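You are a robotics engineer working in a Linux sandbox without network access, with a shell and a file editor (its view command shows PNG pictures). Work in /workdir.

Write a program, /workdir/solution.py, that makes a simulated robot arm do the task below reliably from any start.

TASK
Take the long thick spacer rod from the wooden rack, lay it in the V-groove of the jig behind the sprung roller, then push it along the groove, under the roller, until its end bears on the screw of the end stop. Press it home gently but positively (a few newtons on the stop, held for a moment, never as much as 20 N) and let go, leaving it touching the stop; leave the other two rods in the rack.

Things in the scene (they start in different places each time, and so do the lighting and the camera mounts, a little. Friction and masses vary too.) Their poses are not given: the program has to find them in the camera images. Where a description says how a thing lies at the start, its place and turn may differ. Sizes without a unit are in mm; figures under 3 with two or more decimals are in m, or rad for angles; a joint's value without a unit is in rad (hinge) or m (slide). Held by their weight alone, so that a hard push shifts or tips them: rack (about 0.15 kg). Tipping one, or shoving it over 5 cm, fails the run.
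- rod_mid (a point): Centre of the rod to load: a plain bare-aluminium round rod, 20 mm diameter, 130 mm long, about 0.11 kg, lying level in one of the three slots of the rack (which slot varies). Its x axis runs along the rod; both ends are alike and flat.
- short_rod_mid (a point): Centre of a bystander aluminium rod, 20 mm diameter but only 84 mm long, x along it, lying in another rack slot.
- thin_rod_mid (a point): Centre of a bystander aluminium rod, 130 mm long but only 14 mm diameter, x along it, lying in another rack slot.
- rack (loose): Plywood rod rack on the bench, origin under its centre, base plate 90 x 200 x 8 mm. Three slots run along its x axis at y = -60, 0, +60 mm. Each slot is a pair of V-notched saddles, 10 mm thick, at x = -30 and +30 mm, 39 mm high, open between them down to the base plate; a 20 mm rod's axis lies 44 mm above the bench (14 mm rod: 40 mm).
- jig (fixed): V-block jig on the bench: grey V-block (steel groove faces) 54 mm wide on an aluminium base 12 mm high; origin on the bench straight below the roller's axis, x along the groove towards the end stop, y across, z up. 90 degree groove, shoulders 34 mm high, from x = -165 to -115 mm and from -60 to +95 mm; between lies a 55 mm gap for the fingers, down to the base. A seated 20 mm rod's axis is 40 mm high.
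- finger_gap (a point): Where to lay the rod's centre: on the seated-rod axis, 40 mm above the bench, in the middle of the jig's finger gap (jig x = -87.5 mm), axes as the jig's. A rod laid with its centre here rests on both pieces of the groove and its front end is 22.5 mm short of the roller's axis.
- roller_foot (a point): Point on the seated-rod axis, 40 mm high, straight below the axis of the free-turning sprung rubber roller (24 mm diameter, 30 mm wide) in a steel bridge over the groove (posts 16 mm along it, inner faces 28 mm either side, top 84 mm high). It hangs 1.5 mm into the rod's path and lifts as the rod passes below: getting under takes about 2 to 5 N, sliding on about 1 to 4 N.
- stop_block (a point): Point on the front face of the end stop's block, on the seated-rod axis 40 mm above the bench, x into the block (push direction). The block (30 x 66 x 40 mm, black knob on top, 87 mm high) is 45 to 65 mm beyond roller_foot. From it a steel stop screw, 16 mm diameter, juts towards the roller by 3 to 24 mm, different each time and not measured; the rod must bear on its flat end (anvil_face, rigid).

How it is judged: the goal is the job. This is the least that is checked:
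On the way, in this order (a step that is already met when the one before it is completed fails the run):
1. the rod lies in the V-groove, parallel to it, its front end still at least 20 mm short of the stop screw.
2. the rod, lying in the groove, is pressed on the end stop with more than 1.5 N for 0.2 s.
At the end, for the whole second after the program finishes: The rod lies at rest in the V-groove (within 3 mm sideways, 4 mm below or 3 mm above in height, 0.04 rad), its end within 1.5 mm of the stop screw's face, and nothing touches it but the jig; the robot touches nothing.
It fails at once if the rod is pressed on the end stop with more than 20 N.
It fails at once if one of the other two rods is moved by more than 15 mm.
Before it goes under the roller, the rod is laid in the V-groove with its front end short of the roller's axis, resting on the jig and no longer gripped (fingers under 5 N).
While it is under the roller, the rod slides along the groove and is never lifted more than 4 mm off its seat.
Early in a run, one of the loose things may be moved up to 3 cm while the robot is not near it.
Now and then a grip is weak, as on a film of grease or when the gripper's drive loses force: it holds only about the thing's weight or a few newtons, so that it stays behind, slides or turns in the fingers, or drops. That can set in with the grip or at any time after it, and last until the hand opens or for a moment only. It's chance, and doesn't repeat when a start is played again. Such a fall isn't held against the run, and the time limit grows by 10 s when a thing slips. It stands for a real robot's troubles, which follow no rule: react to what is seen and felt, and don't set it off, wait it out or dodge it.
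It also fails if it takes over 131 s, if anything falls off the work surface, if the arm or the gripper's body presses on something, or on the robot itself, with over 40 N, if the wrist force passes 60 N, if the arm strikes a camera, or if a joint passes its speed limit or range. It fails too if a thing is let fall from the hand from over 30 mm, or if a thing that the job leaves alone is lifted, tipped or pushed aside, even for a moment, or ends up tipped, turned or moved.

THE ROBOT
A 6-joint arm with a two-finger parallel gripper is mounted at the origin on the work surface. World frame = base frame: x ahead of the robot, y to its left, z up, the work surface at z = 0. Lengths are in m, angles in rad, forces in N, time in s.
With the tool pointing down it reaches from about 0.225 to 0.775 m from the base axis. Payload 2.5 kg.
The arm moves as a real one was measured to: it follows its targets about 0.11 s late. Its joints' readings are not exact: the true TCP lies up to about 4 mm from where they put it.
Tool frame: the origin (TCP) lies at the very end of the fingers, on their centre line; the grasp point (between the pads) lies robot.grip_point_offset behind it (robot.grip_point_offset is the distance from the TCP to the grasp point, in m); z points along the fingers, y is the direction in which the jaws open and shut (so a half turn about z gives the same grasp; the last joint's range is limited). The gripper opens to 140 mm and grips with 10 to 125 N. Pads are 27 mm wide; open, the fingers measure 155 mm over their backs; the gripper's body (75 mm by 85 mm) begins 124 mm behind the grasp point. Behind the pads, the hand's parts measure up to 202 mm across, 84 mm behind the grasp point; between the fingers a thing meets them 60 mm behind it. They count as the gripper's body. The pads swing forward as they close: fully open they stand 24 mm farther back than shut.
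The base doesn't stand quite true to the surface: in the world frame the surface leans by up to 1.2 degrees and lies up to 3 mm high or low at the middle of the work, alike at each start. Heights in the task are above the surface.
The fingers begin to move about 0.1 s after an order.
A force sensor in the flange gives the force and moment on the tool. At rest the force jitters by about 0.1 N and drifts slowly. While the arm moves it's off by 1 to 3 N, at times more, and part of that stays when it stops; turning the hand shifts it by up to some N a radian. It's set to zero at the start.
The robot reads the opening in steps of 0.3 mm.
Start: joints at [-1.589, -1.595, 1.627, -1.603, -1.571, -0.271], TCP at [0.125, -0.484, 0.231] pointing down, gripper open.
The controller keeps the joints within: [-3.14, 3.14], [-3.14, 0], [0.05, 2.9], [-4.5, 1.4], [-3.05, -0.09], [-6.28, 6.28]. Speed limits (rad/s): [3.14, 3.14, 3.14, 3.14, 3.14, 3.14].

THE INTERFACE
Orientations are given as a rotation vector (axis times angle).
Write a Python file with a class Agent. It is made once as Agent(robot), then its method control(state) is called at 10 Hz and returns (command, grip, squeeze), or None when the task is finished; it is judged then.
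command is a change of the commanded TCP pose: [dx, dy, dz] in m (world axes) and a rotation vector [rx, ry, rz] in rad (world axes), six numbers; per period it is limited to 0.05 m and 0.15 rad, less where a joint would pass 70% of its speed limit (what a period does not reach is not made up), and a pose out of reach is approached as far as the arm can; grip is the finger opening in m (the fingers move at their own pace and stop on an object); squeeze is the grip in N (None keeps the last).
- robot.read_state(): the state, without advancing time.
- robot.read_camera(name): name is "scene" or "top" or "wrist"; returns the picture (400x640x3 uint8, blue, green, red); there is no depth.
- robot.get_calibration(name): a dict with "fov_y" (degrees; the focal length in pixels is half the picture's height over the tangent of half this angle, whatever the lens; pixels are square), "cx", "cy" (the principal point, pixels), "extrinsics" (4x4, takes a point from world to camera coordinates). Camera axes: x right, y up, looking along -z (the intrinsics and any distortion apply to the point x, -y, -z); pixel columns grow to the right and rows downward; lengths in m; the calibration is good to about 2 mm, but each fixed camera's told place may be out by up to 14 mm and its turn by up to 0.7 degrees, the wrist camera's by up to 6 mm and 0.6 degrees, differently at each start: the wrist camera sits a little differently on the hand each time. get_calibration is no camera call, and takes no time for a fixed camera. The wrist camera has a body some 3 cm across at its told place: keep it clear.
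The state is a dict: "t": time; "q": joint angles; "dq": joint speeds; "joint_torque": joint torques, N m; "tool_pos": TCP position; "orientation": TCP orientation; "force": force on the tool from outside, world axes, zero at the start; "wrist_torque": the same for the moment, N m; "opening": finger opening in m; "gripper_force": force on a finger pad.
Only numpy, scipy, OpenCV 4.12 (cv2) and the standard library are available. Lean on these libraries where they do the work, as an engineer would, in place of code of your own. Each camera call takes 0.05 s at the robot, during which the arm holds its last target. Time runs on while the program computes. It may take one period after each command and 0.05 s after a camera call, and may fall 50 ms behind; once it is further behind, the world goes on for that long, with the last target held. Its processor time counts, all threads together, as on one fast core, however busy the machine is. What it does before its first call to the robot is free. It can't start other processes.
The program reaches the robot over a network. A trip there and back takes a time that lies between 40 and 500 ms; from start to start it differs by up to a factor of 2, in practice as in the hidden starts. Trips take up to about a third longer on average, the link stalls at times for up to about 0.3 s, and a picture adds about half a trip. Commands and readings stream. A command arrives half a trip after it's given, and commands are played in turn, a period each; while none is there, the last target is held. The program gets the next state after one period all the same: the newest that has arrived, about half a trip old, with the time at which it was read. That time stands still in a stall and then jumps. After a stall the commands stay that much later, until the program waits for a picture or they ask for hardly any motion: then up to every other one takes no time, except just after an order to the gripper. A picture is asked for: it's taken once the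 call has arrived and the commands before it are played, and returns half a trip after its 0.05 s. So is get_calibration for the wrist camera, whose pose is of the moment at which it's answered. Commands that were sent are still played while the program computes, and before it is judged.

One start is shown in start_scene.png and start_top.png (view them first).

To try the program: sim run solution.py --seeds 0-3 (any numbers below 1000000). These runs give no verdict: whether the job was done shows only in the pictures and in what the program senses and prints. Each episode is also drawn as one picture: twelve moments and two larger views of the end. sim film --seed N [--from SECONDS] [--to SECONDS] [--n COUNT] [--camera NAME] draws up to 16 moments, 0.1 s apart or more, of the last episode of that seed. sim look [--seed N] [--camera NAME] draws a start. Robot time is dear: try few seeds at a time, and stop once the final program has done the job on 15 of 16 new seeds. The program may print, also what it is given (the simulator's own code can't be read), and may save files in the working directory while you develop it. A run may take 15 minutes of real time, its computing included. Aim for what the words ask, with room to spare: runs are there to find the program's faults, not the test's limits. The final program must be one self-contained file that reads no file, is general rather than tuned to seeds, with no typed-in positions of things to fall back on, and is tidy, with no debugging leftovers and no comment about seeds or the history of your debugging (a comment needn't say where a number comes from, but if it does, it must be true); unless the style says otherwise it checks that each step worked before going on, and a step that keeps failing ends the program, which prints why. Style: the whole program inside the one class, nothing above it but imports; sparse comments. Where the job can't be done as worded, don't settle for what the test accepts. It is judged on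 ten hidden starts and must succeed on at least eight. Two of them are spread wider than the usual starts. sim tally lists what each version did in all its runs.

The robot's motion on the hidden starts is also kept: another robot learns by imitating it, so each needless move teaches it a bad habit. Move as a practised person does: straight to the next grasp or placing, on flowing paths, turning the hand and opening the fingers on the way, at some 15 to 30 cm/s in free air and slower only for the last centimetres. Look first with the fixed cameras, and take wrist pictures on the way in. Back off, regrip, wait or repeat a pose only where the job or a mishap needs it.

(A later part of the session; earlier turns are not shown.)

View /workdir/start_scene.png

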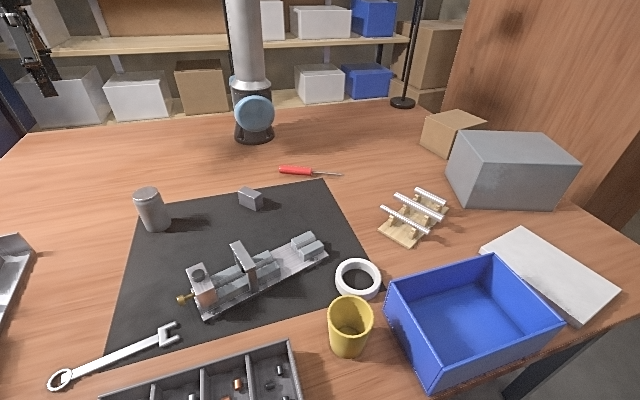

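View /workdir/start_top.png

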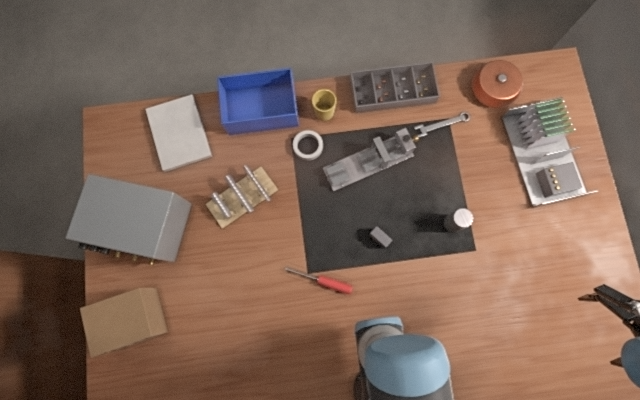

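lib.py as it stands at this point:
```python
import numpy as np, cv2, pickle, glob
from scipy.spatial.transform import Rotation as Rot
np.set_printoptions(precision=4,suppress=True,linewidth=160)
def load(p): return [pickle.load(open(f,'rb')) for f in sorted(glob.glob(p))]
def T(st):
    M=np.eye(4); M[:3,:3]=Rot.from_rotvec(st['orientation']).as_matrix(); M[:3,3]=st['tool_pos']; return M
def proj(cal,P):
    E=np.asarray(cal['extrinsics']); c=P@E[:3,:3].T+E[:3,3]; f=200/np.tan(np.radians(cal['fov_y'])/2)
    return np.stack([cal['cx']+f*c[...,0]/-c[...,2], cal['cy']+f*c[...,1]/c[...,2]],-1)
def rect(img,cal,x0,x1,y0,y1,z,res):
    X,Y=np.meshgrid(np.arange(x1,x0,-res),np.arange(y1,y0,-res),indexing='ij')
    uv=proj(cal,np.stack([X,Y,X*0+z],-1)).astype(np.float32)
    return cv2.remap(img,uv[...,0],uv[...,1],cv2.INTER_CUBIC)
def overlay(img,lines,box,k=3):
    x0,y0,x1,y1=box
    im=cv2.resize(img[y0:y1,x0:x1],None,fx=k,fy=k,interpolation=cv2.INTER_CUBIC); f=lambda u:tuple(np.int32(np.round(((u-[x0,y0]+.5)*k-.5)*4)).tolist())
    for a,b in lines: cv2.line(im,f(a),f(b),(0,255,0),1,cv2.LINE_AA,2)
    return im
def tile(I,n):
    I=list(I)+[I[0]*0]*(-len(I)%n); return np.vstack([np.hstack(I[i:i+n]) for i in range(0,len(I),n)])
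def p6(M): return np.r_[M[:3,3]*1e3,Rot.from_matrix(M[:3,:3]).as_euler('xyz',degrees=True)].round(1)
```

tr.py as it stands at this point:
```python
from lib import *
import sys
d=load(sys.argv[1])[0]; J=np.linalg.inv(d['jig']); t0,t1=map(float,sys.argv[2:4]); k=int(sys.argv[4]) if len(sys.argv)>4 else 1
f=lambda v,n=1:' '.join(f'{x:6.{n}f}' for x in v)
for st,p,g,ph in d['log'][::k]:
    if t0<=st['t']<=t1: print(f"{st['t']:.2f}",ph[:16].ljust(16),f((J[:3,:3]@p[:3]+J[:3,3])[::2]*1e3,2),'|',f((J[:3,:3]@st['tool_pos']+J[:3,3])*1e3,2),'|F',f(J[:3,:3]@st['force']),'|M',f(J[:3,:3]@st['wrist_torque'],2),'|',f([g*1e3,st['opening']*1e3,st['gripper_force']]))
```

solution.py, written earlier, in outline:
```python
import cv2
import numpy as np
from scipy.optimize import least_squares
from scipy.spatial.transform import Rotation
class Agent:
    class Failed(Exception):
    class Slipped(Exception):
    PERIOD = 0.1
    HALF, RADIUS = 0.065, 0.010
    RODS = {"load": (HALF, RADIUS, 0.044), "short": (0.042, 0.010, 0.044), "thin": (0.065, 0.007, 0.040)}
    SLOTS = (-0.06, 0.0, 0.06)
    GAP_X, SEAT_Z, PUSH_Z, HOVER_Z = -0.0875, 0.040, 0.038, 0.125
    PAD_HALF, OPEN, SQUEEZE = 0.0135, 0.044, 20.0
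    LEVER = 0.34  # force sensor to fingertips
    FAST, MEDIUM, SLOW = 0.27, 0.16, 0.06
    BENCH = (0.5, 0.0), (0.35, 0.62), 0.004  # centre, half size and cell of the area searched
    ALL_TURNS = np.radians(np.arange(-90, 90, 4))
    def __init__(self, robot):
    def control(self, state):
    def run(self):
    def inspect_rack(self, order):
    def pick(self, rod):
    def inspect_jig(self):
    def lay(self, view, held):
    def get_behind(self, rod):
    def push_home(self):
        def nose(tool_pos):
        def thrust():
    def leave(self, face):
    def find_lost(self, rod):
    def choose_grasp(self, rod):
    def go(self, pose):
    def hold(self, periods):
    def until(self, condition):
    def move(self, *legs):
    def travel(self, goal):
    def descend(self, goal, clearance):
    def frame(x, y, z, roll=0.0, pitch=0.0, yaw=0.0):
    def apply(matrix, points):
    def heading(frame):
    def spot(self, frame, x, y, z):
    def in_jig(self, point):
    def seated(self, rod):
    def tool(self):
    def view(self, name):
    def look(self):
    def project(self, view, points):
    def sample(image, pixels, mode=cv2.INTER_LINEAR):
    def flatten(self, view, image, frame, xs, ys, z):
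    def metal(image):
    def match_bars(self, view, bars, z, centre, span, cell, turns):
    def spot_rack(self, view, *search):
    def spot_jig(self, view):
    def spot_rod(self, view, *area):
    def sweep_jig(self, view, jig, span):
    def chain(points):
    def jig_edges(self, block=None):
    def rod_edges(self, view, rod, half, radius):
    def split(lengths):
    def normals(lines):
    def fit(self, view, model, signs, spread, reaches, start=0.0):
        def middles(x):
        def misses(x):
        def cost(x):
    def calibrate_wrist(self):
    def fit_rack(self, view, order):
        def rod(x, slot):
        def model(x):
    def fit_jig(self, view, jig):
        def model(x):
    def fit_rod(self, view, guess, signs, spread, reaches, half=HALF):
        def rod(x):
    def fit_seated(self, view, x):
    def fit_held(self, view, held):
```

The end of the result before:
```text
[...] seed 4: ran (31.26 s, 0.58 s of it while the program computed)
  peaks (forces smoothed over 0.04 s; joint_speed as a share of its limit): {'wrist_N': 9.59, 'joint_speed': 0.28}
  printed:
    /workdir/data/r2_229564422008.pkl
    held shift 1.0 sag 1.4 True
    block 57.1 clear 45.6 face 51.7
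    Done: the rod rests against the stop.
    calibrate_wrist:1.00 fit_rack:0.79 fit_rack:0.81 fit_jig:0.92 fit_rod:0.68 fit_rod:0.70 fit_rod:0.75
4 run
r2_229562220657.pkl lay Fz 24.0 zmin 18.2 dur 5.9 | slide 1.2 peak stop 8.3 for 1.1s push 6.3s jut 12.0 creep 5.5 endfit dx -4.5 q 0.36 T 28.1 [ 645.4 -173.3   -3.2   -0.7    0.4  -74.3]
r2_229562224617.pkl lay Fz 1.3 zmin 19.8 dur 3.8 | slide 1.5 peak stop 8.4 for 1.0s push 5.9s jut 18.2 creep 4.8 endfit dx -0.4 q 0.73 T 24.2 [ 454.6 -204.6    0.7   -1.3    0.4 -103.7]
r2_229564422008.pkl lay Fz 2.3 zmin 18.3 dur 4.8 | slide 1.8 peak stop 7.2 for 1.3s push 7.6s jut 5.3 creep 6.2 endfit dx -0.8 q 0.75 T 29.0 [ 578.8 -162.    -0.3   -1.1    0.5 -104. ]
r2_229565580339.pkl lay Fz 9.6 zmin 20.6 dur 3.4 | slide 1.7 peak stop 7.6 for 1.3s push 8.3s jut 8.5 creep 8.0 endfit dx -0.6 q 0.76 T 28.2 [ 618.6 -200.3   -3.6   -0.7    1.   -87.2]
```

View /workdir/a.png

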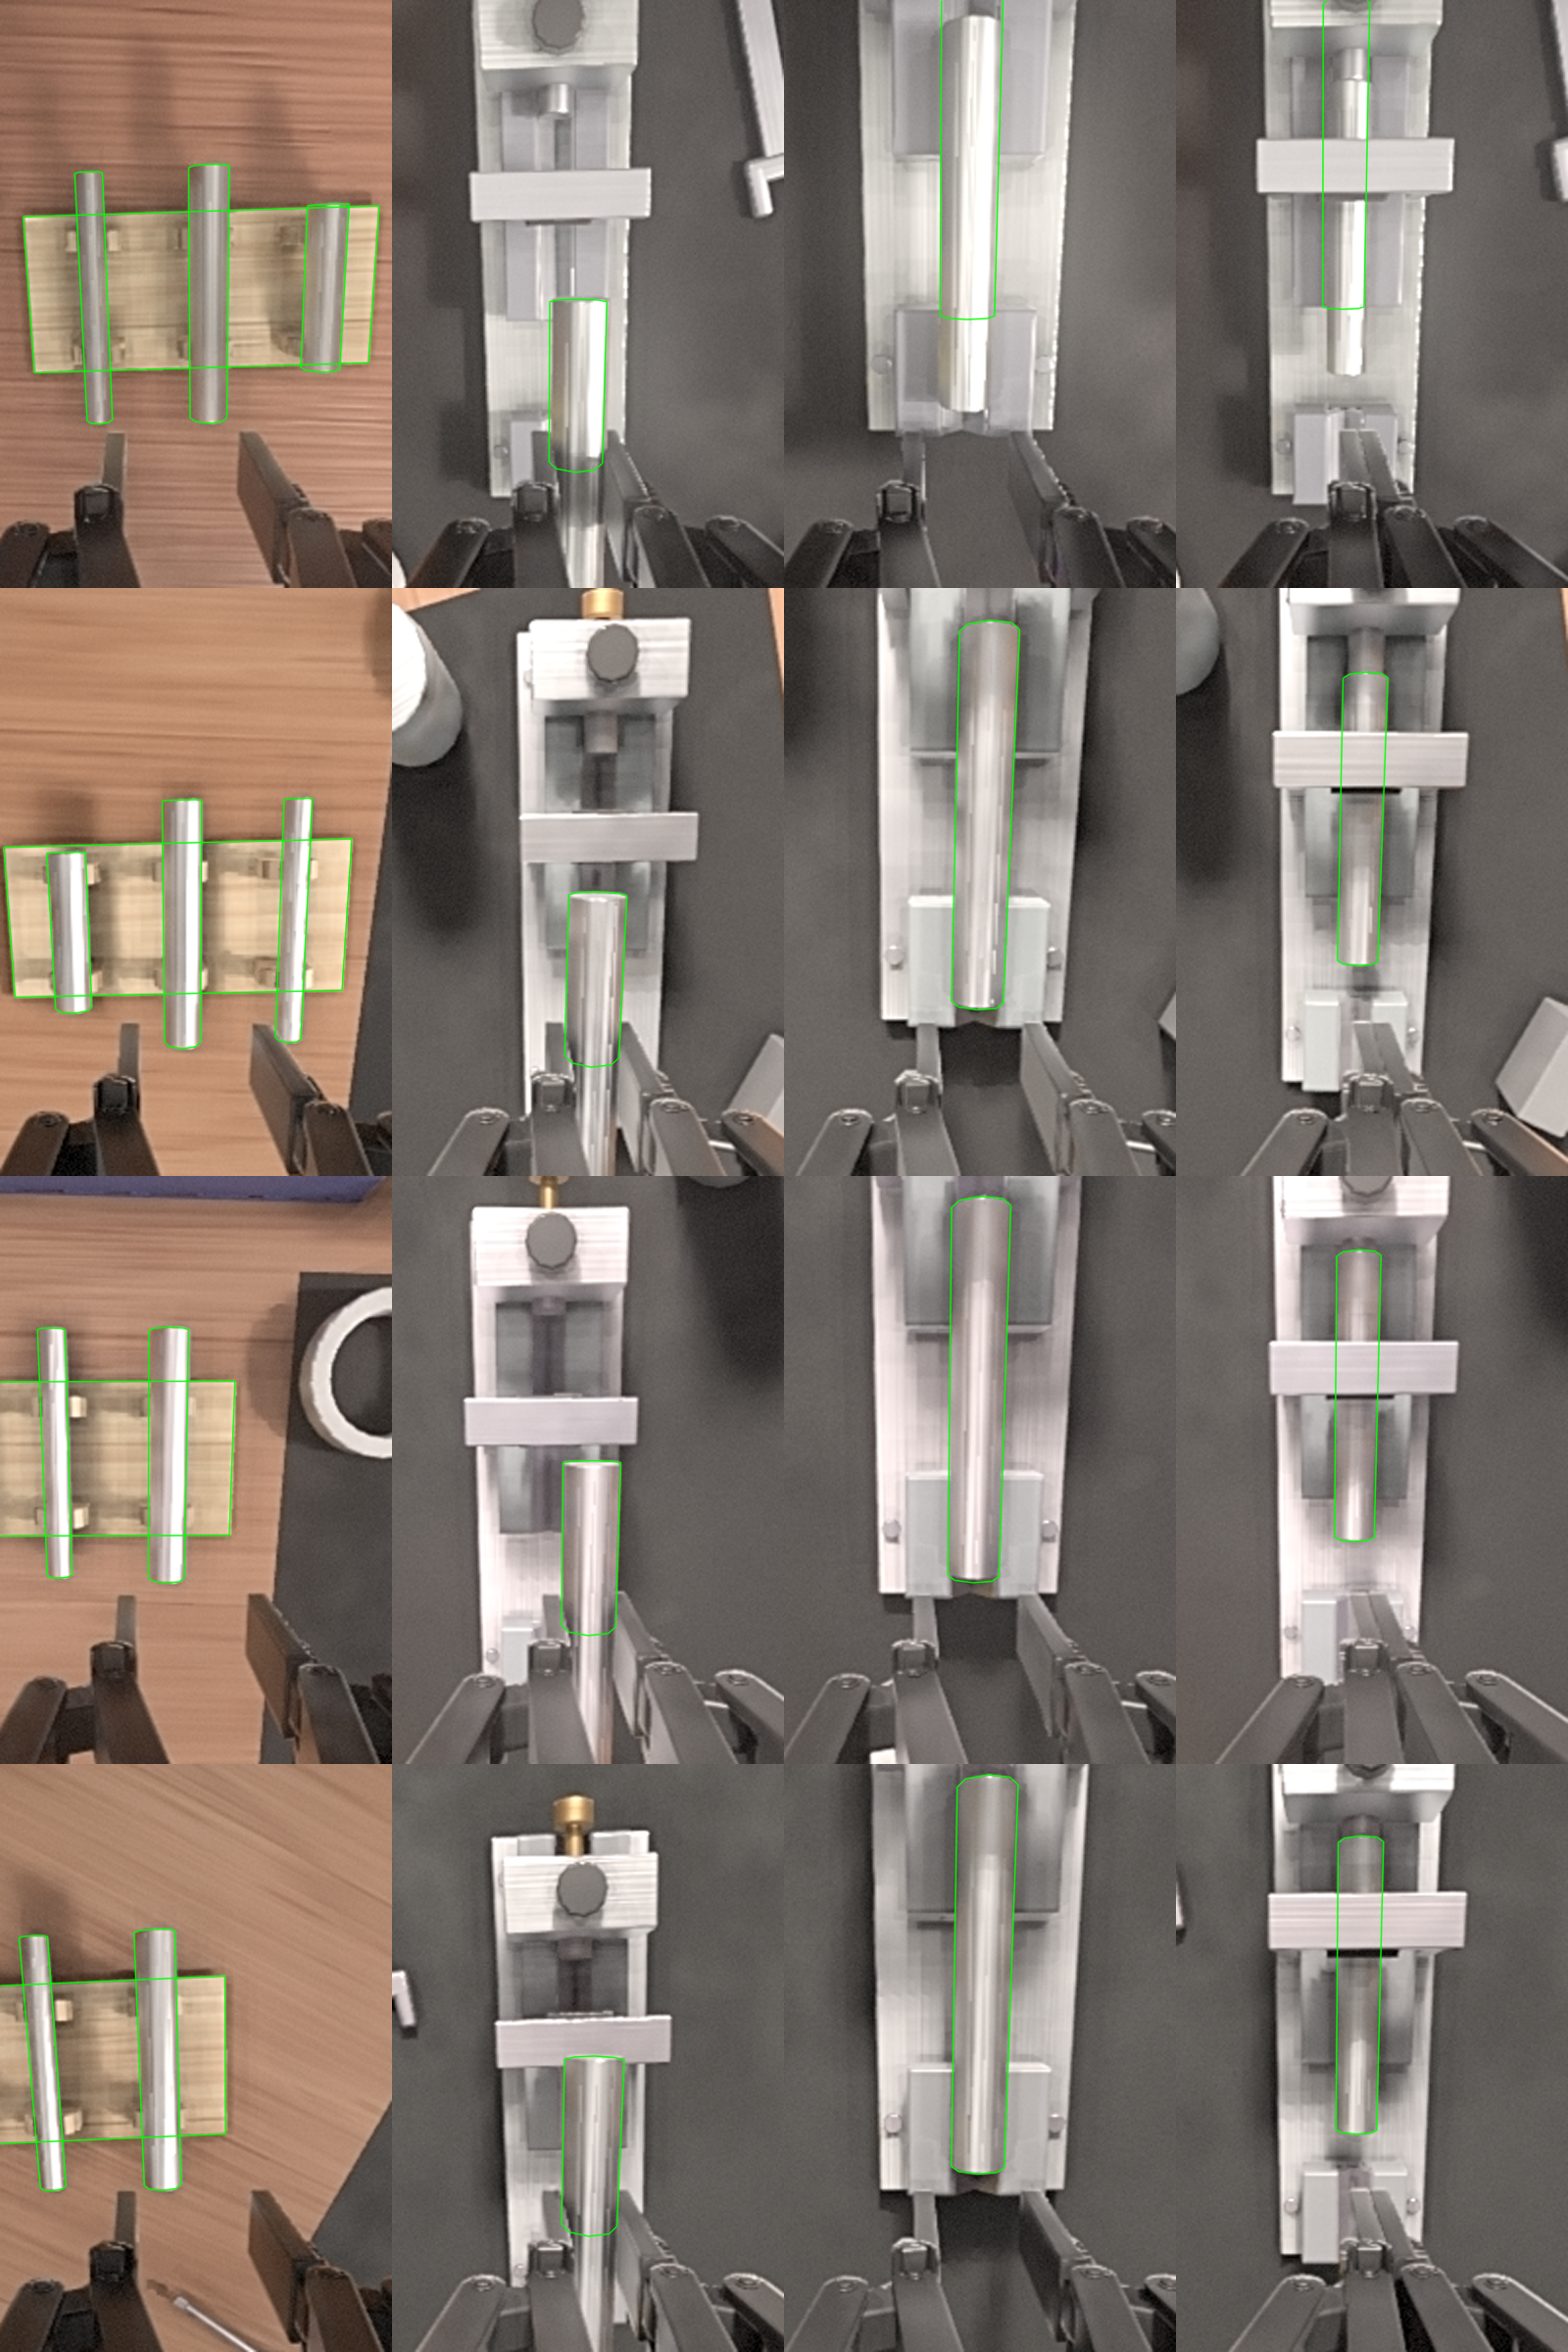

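```bash
cd /workdir; cat > t5.py <<'E'
from lib import *
from solution import Agent
a=Agent(None)
def change(view,jig,xs,r):
    arc=np.linspace(-.9,.9,13)
    im=np.log(cv2.GaussianBlur(view['image'].astype(np.float32),(0,0),.7).mean(2)+10)
    S=[a.sample(im,a.project(view,a.apply(jig,np.stack(np.broadcast_arrays(xs[:,None]+e,r*np.sin(arc),.04+r*np.cos(arc)),-1)))) for e in(-.001,.001)]
    return abs(S[0]-S[1]).mean(1)
D=load('data/r[12]*')
for d in D:
    for k,(lo,hi) in ((4,(-.12,-.076)),(-1,np.r_[-.01,.01]+d.get('face',.049)-.065),(3,(-.12,-.076))):
        v=d['pics'][k][1]; xs=np.arange(lo,hi,.0005); A,B=change(v,d['jig'],xs-.065,.01),change(v,d['jig'],xs+.065,.01)
        i=(A*B).argmax(); print('x %.1f (%.1f) rear %.2f front %.2f'%(xs[i]*1e3,(lo+hi)*500,A[i],B[i]),end=' | ')
    print()
for g in (1,1.5,2.2):
  print('gamma',g)
  for d in D[1:]:
    G=lambda v:dict(v,image=(255*(v['image']/255.)**g).astype(np.float32))
    out=[]
    for k in (3,-1):
        J,b,q=a.fit_jig(G(d['pics'][k][1]),d['jig']); out+=[(np.linalg.inv(d['jig'])@J@[-.0875,0,.04,1])[2]*1e3,q]
    class B(Agent):
        def fit(s,v,m,sg,*r): return super().fit(G(v) if sg==0 else v,m,sg,*r)
    b=B(None); v=d['pics'][2][1]; b.pose=np.zeros(4); yaw=b.heading(T(d['pics'][2][2]))
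    b.rack,o=b.spot_rack(v,d['pics'][2][2]['tool_pos'][:2],(.17,.17),.002,yaw+np.radians(np.arange(-24,25,2))); R,rods,q=b.fit_rack(v,o)
    print(np.array(out).round(2),p6(rods['load']),round(q,2))
E
python3 t5.py; python3 tr.py data/r2_229564422008.pkl 14.5 18.3;  python3 tr.py data/r2_229565580339.pkl 14 16.5
```

```text
x -94.5 (-98.0) rear 0.20 front 0.02 | x -26.0 (-16.0) rear 0.03 front 0.22 | x -83.0 (-98.0) rear 0.22 front 0.03 | 
x -87.0 (-98.0) rear 0.63 front 0.35 | x -16.0 (-16.0) rear 0.11 front 0.36 | x -91.5 (-98.0) rear 0.06 front 0.61 | 
x -86.0 (-98.0) rear 0.27 front 0.41 | x -26.5 (-25.0) rear 0.14 front 0.14 | x -76.5 (-98.0) rear 0.02 front 0.30 | 
x -87.5 (-98.0) rear 0.48 front 0.26 | x -26.5 (-26.0) rear 0.25 front 0.18 | x -77.0 (-98.0) rear 0.01 front 0.49 | 
x -88.0 (-98.0) rear 0.33 front 0.25 | x -13.8 (-13.3) rear 0.14 front 0.22 | x -77.0 (-98.0) rear 0.03 front 0.43 | 
x -86.5 (-98.0) rear 0.84 front 0.41 | x -26.7 (-26.2) rear 0.20 front 0.31 | x -76.5 (-98.0) rear 0.01 front 0.11 | 
gamma 1
[40.37  0.92 40.    0.92] [635.8 236.6  41.9   0.3   0.3   2.4] 0.79
[39.77  0.77 40.3   0.84] [530.6 351.2  42.1   0.1   0.4   3.5] 0.71
[40.3   0.87 39.86  0.92] [538.7 277.8  42.7  -0.3   0.5   3.8] 0.85
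[40.86  0.92 38.41  0.92] [655.7 233.1  40.7  -0.4   0.5   2. ] 0.81
[40.4   0.8  39.23  0.86] [437.1 299.3  45.    0.4   0.3  28.4] 0.74
gamma 1.5
[39.56  0.94 39.09  0.92] [635.8 237.3  42.   -0.2   0.2   2.4] 0.81
[38.68  0.88 39.85  0.85] [530.6 351.2  42.    0.1   0.3   3.5] 0.72
[39.46  0.89 39.15  0.91] [538.6 277.9  42.4  -0.5   0.5   3.8] 0.85
[40.29  0.94 37.95  0.92] [655.7 233.6  40.   -0.5   0.6   2. ] 0.81
[39.62  0.83 38.53  0.87] [437.1 299.5  44.9   0.3   0.2  28.4] 0.74
gamma 2.2
[38.68  0.94 38.06  0.9 ] [635.8 237.7  41.9  -0.5   0.2   2.3] 0.78
[37.89  0.86 39.23  0.85] [530.6 351.1  41.9   0.    0.3   3.5] 0.69
[38.55  0.89 38.29  0.89] [538.6 278.1  42.1  -0.7   0.5   3.8] 0.88
[39.66  0.93 37.19  0.92] [655.7 233.9  39.6  -0.7   0.5   2. ] 0.79
[38.57  0.84 37.71  0.89] [437.  299.6  44.9   0.1   0.2  28.4] 0.74
14.57 lay/go           -88.49  22.10 | -88.52  -0.19  25.96 |F   -1.4   -0.2   -0.7 |M  -0.03   0.04   0.00 |    0.0   18.6   22.4
14.68 lay/go           -88.49  22.10 | -88.50  -0.17  23.54 |F   -2.1   -0.5   -0.9 |M  -0.02   0.04  -0.01 |    0.0   18.6   22.4
14.74 lay/go           -88.49  21.95 | -88.50  -0.12  22.95 |F   -1.3   -0.4   -1.0 |M  -0.02   0.04  -0.01 |    0.0   18.6   22.4
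14.84 lay/go           -88.48  21.80 | -88.49  -0.07  22.71 |F   -1.7   -0.1   -0.3 |M  -0.02   0.04  -0.01 |    0.0   18.6   22.4
14.86 lay/go           -88.48  21.65 | -88.49  -0.06  22.69 |F   -1.5   -0.2   -0.6 |M  -0.03   0.05  -0.01 |    0.0   18.6   22.4
14.96 lay/go           -88.48  21.50 | -88.49  -0.04  22.56 |F   -1.2   -0.1   -0.6 |M  -0.02   0.04  -0.01 |    0.0   18.6   22.4
15.09 lay/go           -88.48  21.35 | -88.49  -0.04  22.37 |F   -0.7    0.1   -0.8 |M  -0.02   0.03  -0.01 |    0.0   18.6   22.4
15.27 lay/go           -88.48  21.20 | -88.49  -0.04  22.14 |F   -1.3   -0.0   -0.9 |M  -0.01   0.03  -0.00 |    0.0   18.6   22.4
15.37 lay/go           -88.48  21.05 | -88.49  -0.03  22.08 |F   -1.2    0.5   -0.5 |M  -0.02   0.04  -0.00 |    0.0   18.6   22.4
15.47 lay/go           -88.48  20.90 | -88.49  -0.03  21.96 |F   -1.4   -0.0   -0.5 |M  -0.02   0.03  -0.01 |    0.0   18.6   22.4
15.52 lay/go           -88.48  20.75 | -88.49  -0.03  21.88 |F   -1.1   -0.0   -0.9 |M  -0.01   0.04  -0.01 |    0.0   18.6   22.4
15.62 lay/go           -88.47  20.60 | -88.48  -0.02  21.73 |F   -1.2    0.2   -0.8 |M  -0.02   0.03  -0.01 |    0.0   18.6   22.4
15.78 lay/go           -88.47  20.45 | -88.48  -0.02  21.50 |F   -1.3    0.3   -0.5 |M  -0.02   0.04  -0.00 |    0.0   18.6   22.4
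15.84 lay/go           -88.47  20.30 | -88.49  -0.02  21.39 |F   -1.2   -0.5   -0.5 |M  -0.02   0.04  -0.01 |    0.0   18.6   22.4
15.94 lay/go           -88.47  20.15 | -88.48  -0.02  21.25 |F   -1.0    0.0   -0.3 |M  -0.02   0.03  -0.01 |    0.0   18.6   22.4
16.06 lay/go           -88.47  20.00 | -88.48  -0.01  21.07 |F   -1.0   -0.1   -0.3 |M  -0.02   0.03  -0.02 |    0.0   18.6   22.4
16.15 lay/go           -88.47  19.85 | -88.47  -0.01  20.93 |F   -1.1   -0.4   -0.2 |M  -0.03   0.04  -0.00 |    0.0   18.6   22.4
16.24 lay/go           -88.47  19.70 | -88.47  -0.01  20.79 |F   -1.3   -0.6   -0.6 |M  -0.03   0.03  -0.00 |    0.0   18.6   22.4
16.38 lay/go           -88.46  19.55 | -88.47  -0.00  20.61 |F   -0.9   -0.5   -0.8 |M  -0.03   0.02  -0.01 |    0.0   18.6   22.4
16.48 lay/go           -88.46  19.40 | -88.47   0.00  20.48 |F   -0.8   -0.6   -0.5 |M  -0.03   0.03  -0.00 |    0.0   18.6   22.4
16.57 lay/go           -88.46  19.25 | -88.48   0.00  20.34 |F   -1.0   -0.1   -0.7 |M  -0.03   0.04  -0.00 |    0.0   18.6   22.4
16.68 lay/go           -88.46  19.10 | -88.47   0.00  20.17 |F   -1.4   -0.0   -0.4 |M  -0.04   0.04  -0.01 |    0.0   18.6   22.4
16.78 lay/go           -88.46  18.95 | -88.46   0.03  20.03 |F   -1.2   -0.1   -0.4 |M  -0.00   0.02   0.01 |    0.0   18.6   22.4
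16.84 lay/go           -88.46  18.80 | -88.46   0.04  19.96 |F   -1.1   -0.3   -0.6 |M   0.04   0.00  -0.00 |    0.0   18.6   22.4
16.94 lay/go           -88.46  18.65 | -88.46   0.07  19.83 |F   -1.1   -0.2   -0.3 |M   0.06   0.00   0.03 |    0.0   18.6   22.5
17.04 lay/go           -88.46  18.50 | -88.46   0.11  19.72 |F   -1.3   -0.3    0.0 |M   0.10  -0.00   0.03 |    0.0   18.6   22.5
17.12 lay/go           -88.45  18.35 | -88.45   0.13  19.61 |F   -0.9   -0.5    0.2 |M   0.12  -0.00   0.04 |    0.0   18.6   22.5
17.22 lay/go           -88.45  18.20 | -88.45   0.16  19.50 |F   -1.2    0.0    0.4 |M   0.16  -0.03   0.04 |    0.0   18.6   22.5
17.32 lay/hold/go      -88.45  18.20 | -88.44   0.20  19.36 |F   -1.3    0.6    0.6 |M   0.20  -0.02   0.05 |   34.0   18.6   22.5
17.43 lay/hold/go      -88.45  18.20 | -88.44   0.23  19.24 |F   -1.2    0.2    0.4 |M   0.25  -0.04   0.06 |   34.0   18.6   22.5
17.46 lay/hold/go      -88.45  18.20 | -88.43   0.25  19.20 |F   -1.0    0.4    0.8 |M   0.27  -0.03   0.04 |   34.0   18.6   22.5
17.56 get_behind/move/ -88.45  18.30 | -88.43   0.28  19.07 |F   -1.6    1.0    1.0 |M   0.31  -0.03   0.07 |   34.0   18.6   22.5
17.75 get_behind/move/ -88.46  19.57 | -88.42   0.36  18.85 |F   -1.4    1.1    1.3 |M   0.40  -0.02   0.07 |   34.0   18.6   22.6
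17.88 get_behind/move/ -88.50  23.57 | -88.42   0.38  18.69 |F   -1.9    0.8    1.7 |M   0.35  -0.02   0.07 |   34.0   18.6   22.6
17.98 get_behind/move/ -88.56  30.30 | -88.42   0.41  18.60 |F   -1.9    1.0    2.2 |M   0.34  -0.02   0.04 |   34.0   18.6   22.7
18.08 get_behind/move/ -89.19  37.85 | -88.45   0.14  18.36 |F   -1.5   -0.0    0.6 |M  -0.02   0.03  -0.01 |   34.0   33.6    0.0
18.18 get_behind/move/ -93.15  43.44 | -88.45   0.13  18.32 |F   -1.1   -0.1    0.6 |M  -0.01   0.03  -0.00 |   34.0   33.9    0.0
18.28 get_behind/move/ -102.99  45.38 | -88.45   0.13  18.33 |F   -1.4    0.2    0.2 |M  -0.01   0.03  -0.01 |   34.0   33.9    0.0
14.00 lay/descend/move -87.21  22.82 | -85.81  -0.05  90.65 |F   -0.4   -0.6   -1.1 |M  -0.02   0.04   0.00 |    0.0   18.6   22.4
14.08 lay/descend/move -87.21  22.70 | -87.43  -0.38  79.84 |F   -0.5   -1.5   -1.4 |M  -0.02   0.04  -0.00 |    0.0   18.6   22.4
14.18 lay/go           -87.21  22.55 | -87.83  -0.40  66.84 |F    0.3   -0.2   -1.2 |M  -0.01  -0.00  -0.00 |    0.0   18.6   22.4
14.28 lay/go           -87.21  22.40 | -87.71  -0.33  54.09 |F    0.5    0.5   -2.0 |M  -0.01  -0.02   0.00 |    0.0   18.6   22.4
14.38 lay/go           -87.20  22.25 | -87.55  -0.26  42.63 |F    0.7    0.1   -1.2 |M  -0.02  -0.01  -0.00 |    0.0   18.6   22.4
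14.52 lay/go           -87.20  22.10 | -87.40  -0.22  30.99 |F   -0.1   -0.6   -1.9 |M  -0.03  -0.01  -0.00 |    0.0   18.6   22.4
14.59 lay/go           -87.20  21.95 | -87.33  -0.16  26.97 |F    0.5   -0.7   -1.7 |M  -0.02  -0.01  -0.02 |    0.0   18.6   22.4
14.69 lay/go           -87.20  21.95 | -87.29  -0.15  23.95 |F    0.0   -0.7   -2.4 |M  -0.03   0.01  -0.00 |    0.0   18.6   22.4
14.82 lay/go           -87.20  21.80 | -87.24  -0.08  22.80 |F    0.2   -0.6   -1.8 |M  -0.03  -0.01  -0.00 |    0.0   18.6   22.4
14.90 lay/go           -87.19  21.65 | -87.22  -0.04  22.66 |F    0.6   -1.0   -2.0 |M  -0.03   0.01  -0.01 |    0.0   18.6   22.4
14.93 lay/go           -87.19  21.50 | -87.22  -0.04  22.61 |F    0.4   -0.7   -1.7 |M  -0.03  -0.00  -0.00 |    0.0   18.6   22.4
14.93 lay/go           -87.19  21.35 | -87.22  -0.04  22.61 |F    0.4   -0.7   -1.7 |M  -0.03  -0.00  -0.00 |    0.0   18.6   22.4
15.21 lay/go           -87.19  21.20 | -87.21  -0.03  22.20 |F    0.4   -0.8   -1.8 |M  -0.02  -0.01  -0.00 |    0.0   18.6   22.4
15.28 lay/go           -87.18  21.05 | -87.20  -0.01  22.11 |F    0.5   -0.7   -1.6 |M   0.01  -0.01  -0.00 |    0.0   18.6   22.4
15.38 lay/go           -87.18  20.90 | -87.20   0.02  22.02 |F    0.4   -0.3   -1.4 |M   0.04  -0.03   0.01 |    0.0   18.6   22.5
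15.43 lay/go           -87.18  20.75 | -87.20   0.02  22.00 |F    0.3   -0.2   -1.4 |M   0.04  -0.02   0.01 |    0.0   18.6   22.5
15.51 lay/go           -87.18  20.75 | -87.19   0.03  21.96 |F    0.5   -0.1   -1.5 |M   0.05  -0.02   0.00 |    0.0   18.6   22.5
15.74 lay/go           -87.18  20.60 | -87.18   0.08  21.68 |F    0.2    0.4   -0.9 |M   0.05  -0.00   0.02 |    0.0   18.6   22.5
15.80 lay/go           -87.17  20.45 | -87.18   0.08  21.61 |F    0.4    0.0   -0.4 |M   0.03  -0.00   0.01 |    0.0   18.6   22.5
15.90 lay/hold/go      -87.17  20.45 | -87.18   0.09  21.49 |F    0.1   -0.7    0.0 |M  -0.05   0.02  -0.01 |   34.0   18.6   22.6
15.94 lay/hold/go      -87.17  20.45 | -87.17   0.09  21.44 |F    0.3   -0.2    0.2 |M  -0.08   0.02  -0.00 |   34.0   18.6   22.6
16.02 lay/hold/go      -87.17  20.45 | -87.16   0.10  21.38 |F    0.2   -1.5    2.0 |M  -0.36   0.11   0.00 |   34.0   18.6   22.7
16.17 get_behind/move/ -87.17  20.55 | -87.14   0.10  21.31 |F   -0.6   -2.4    4.6 |M  -0.77   0.23  -0.00 |   34.0   18.6   22.9
16.27 get_behind/move/ -87.20  21.82 | -87.13   0.10  21.28 |F   -0.8   -3.3    6.2 |M  -1.03   0.31   0.01 |   34.0   18.6   23.1
16.43 get_behind/move/ -87.26  25.82 | -87.12   0.11  21.24 |F   -1.2   -4.6    7.6 |M  -1.28   0.37   0.01 |   34.0   18.6   23.2
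```

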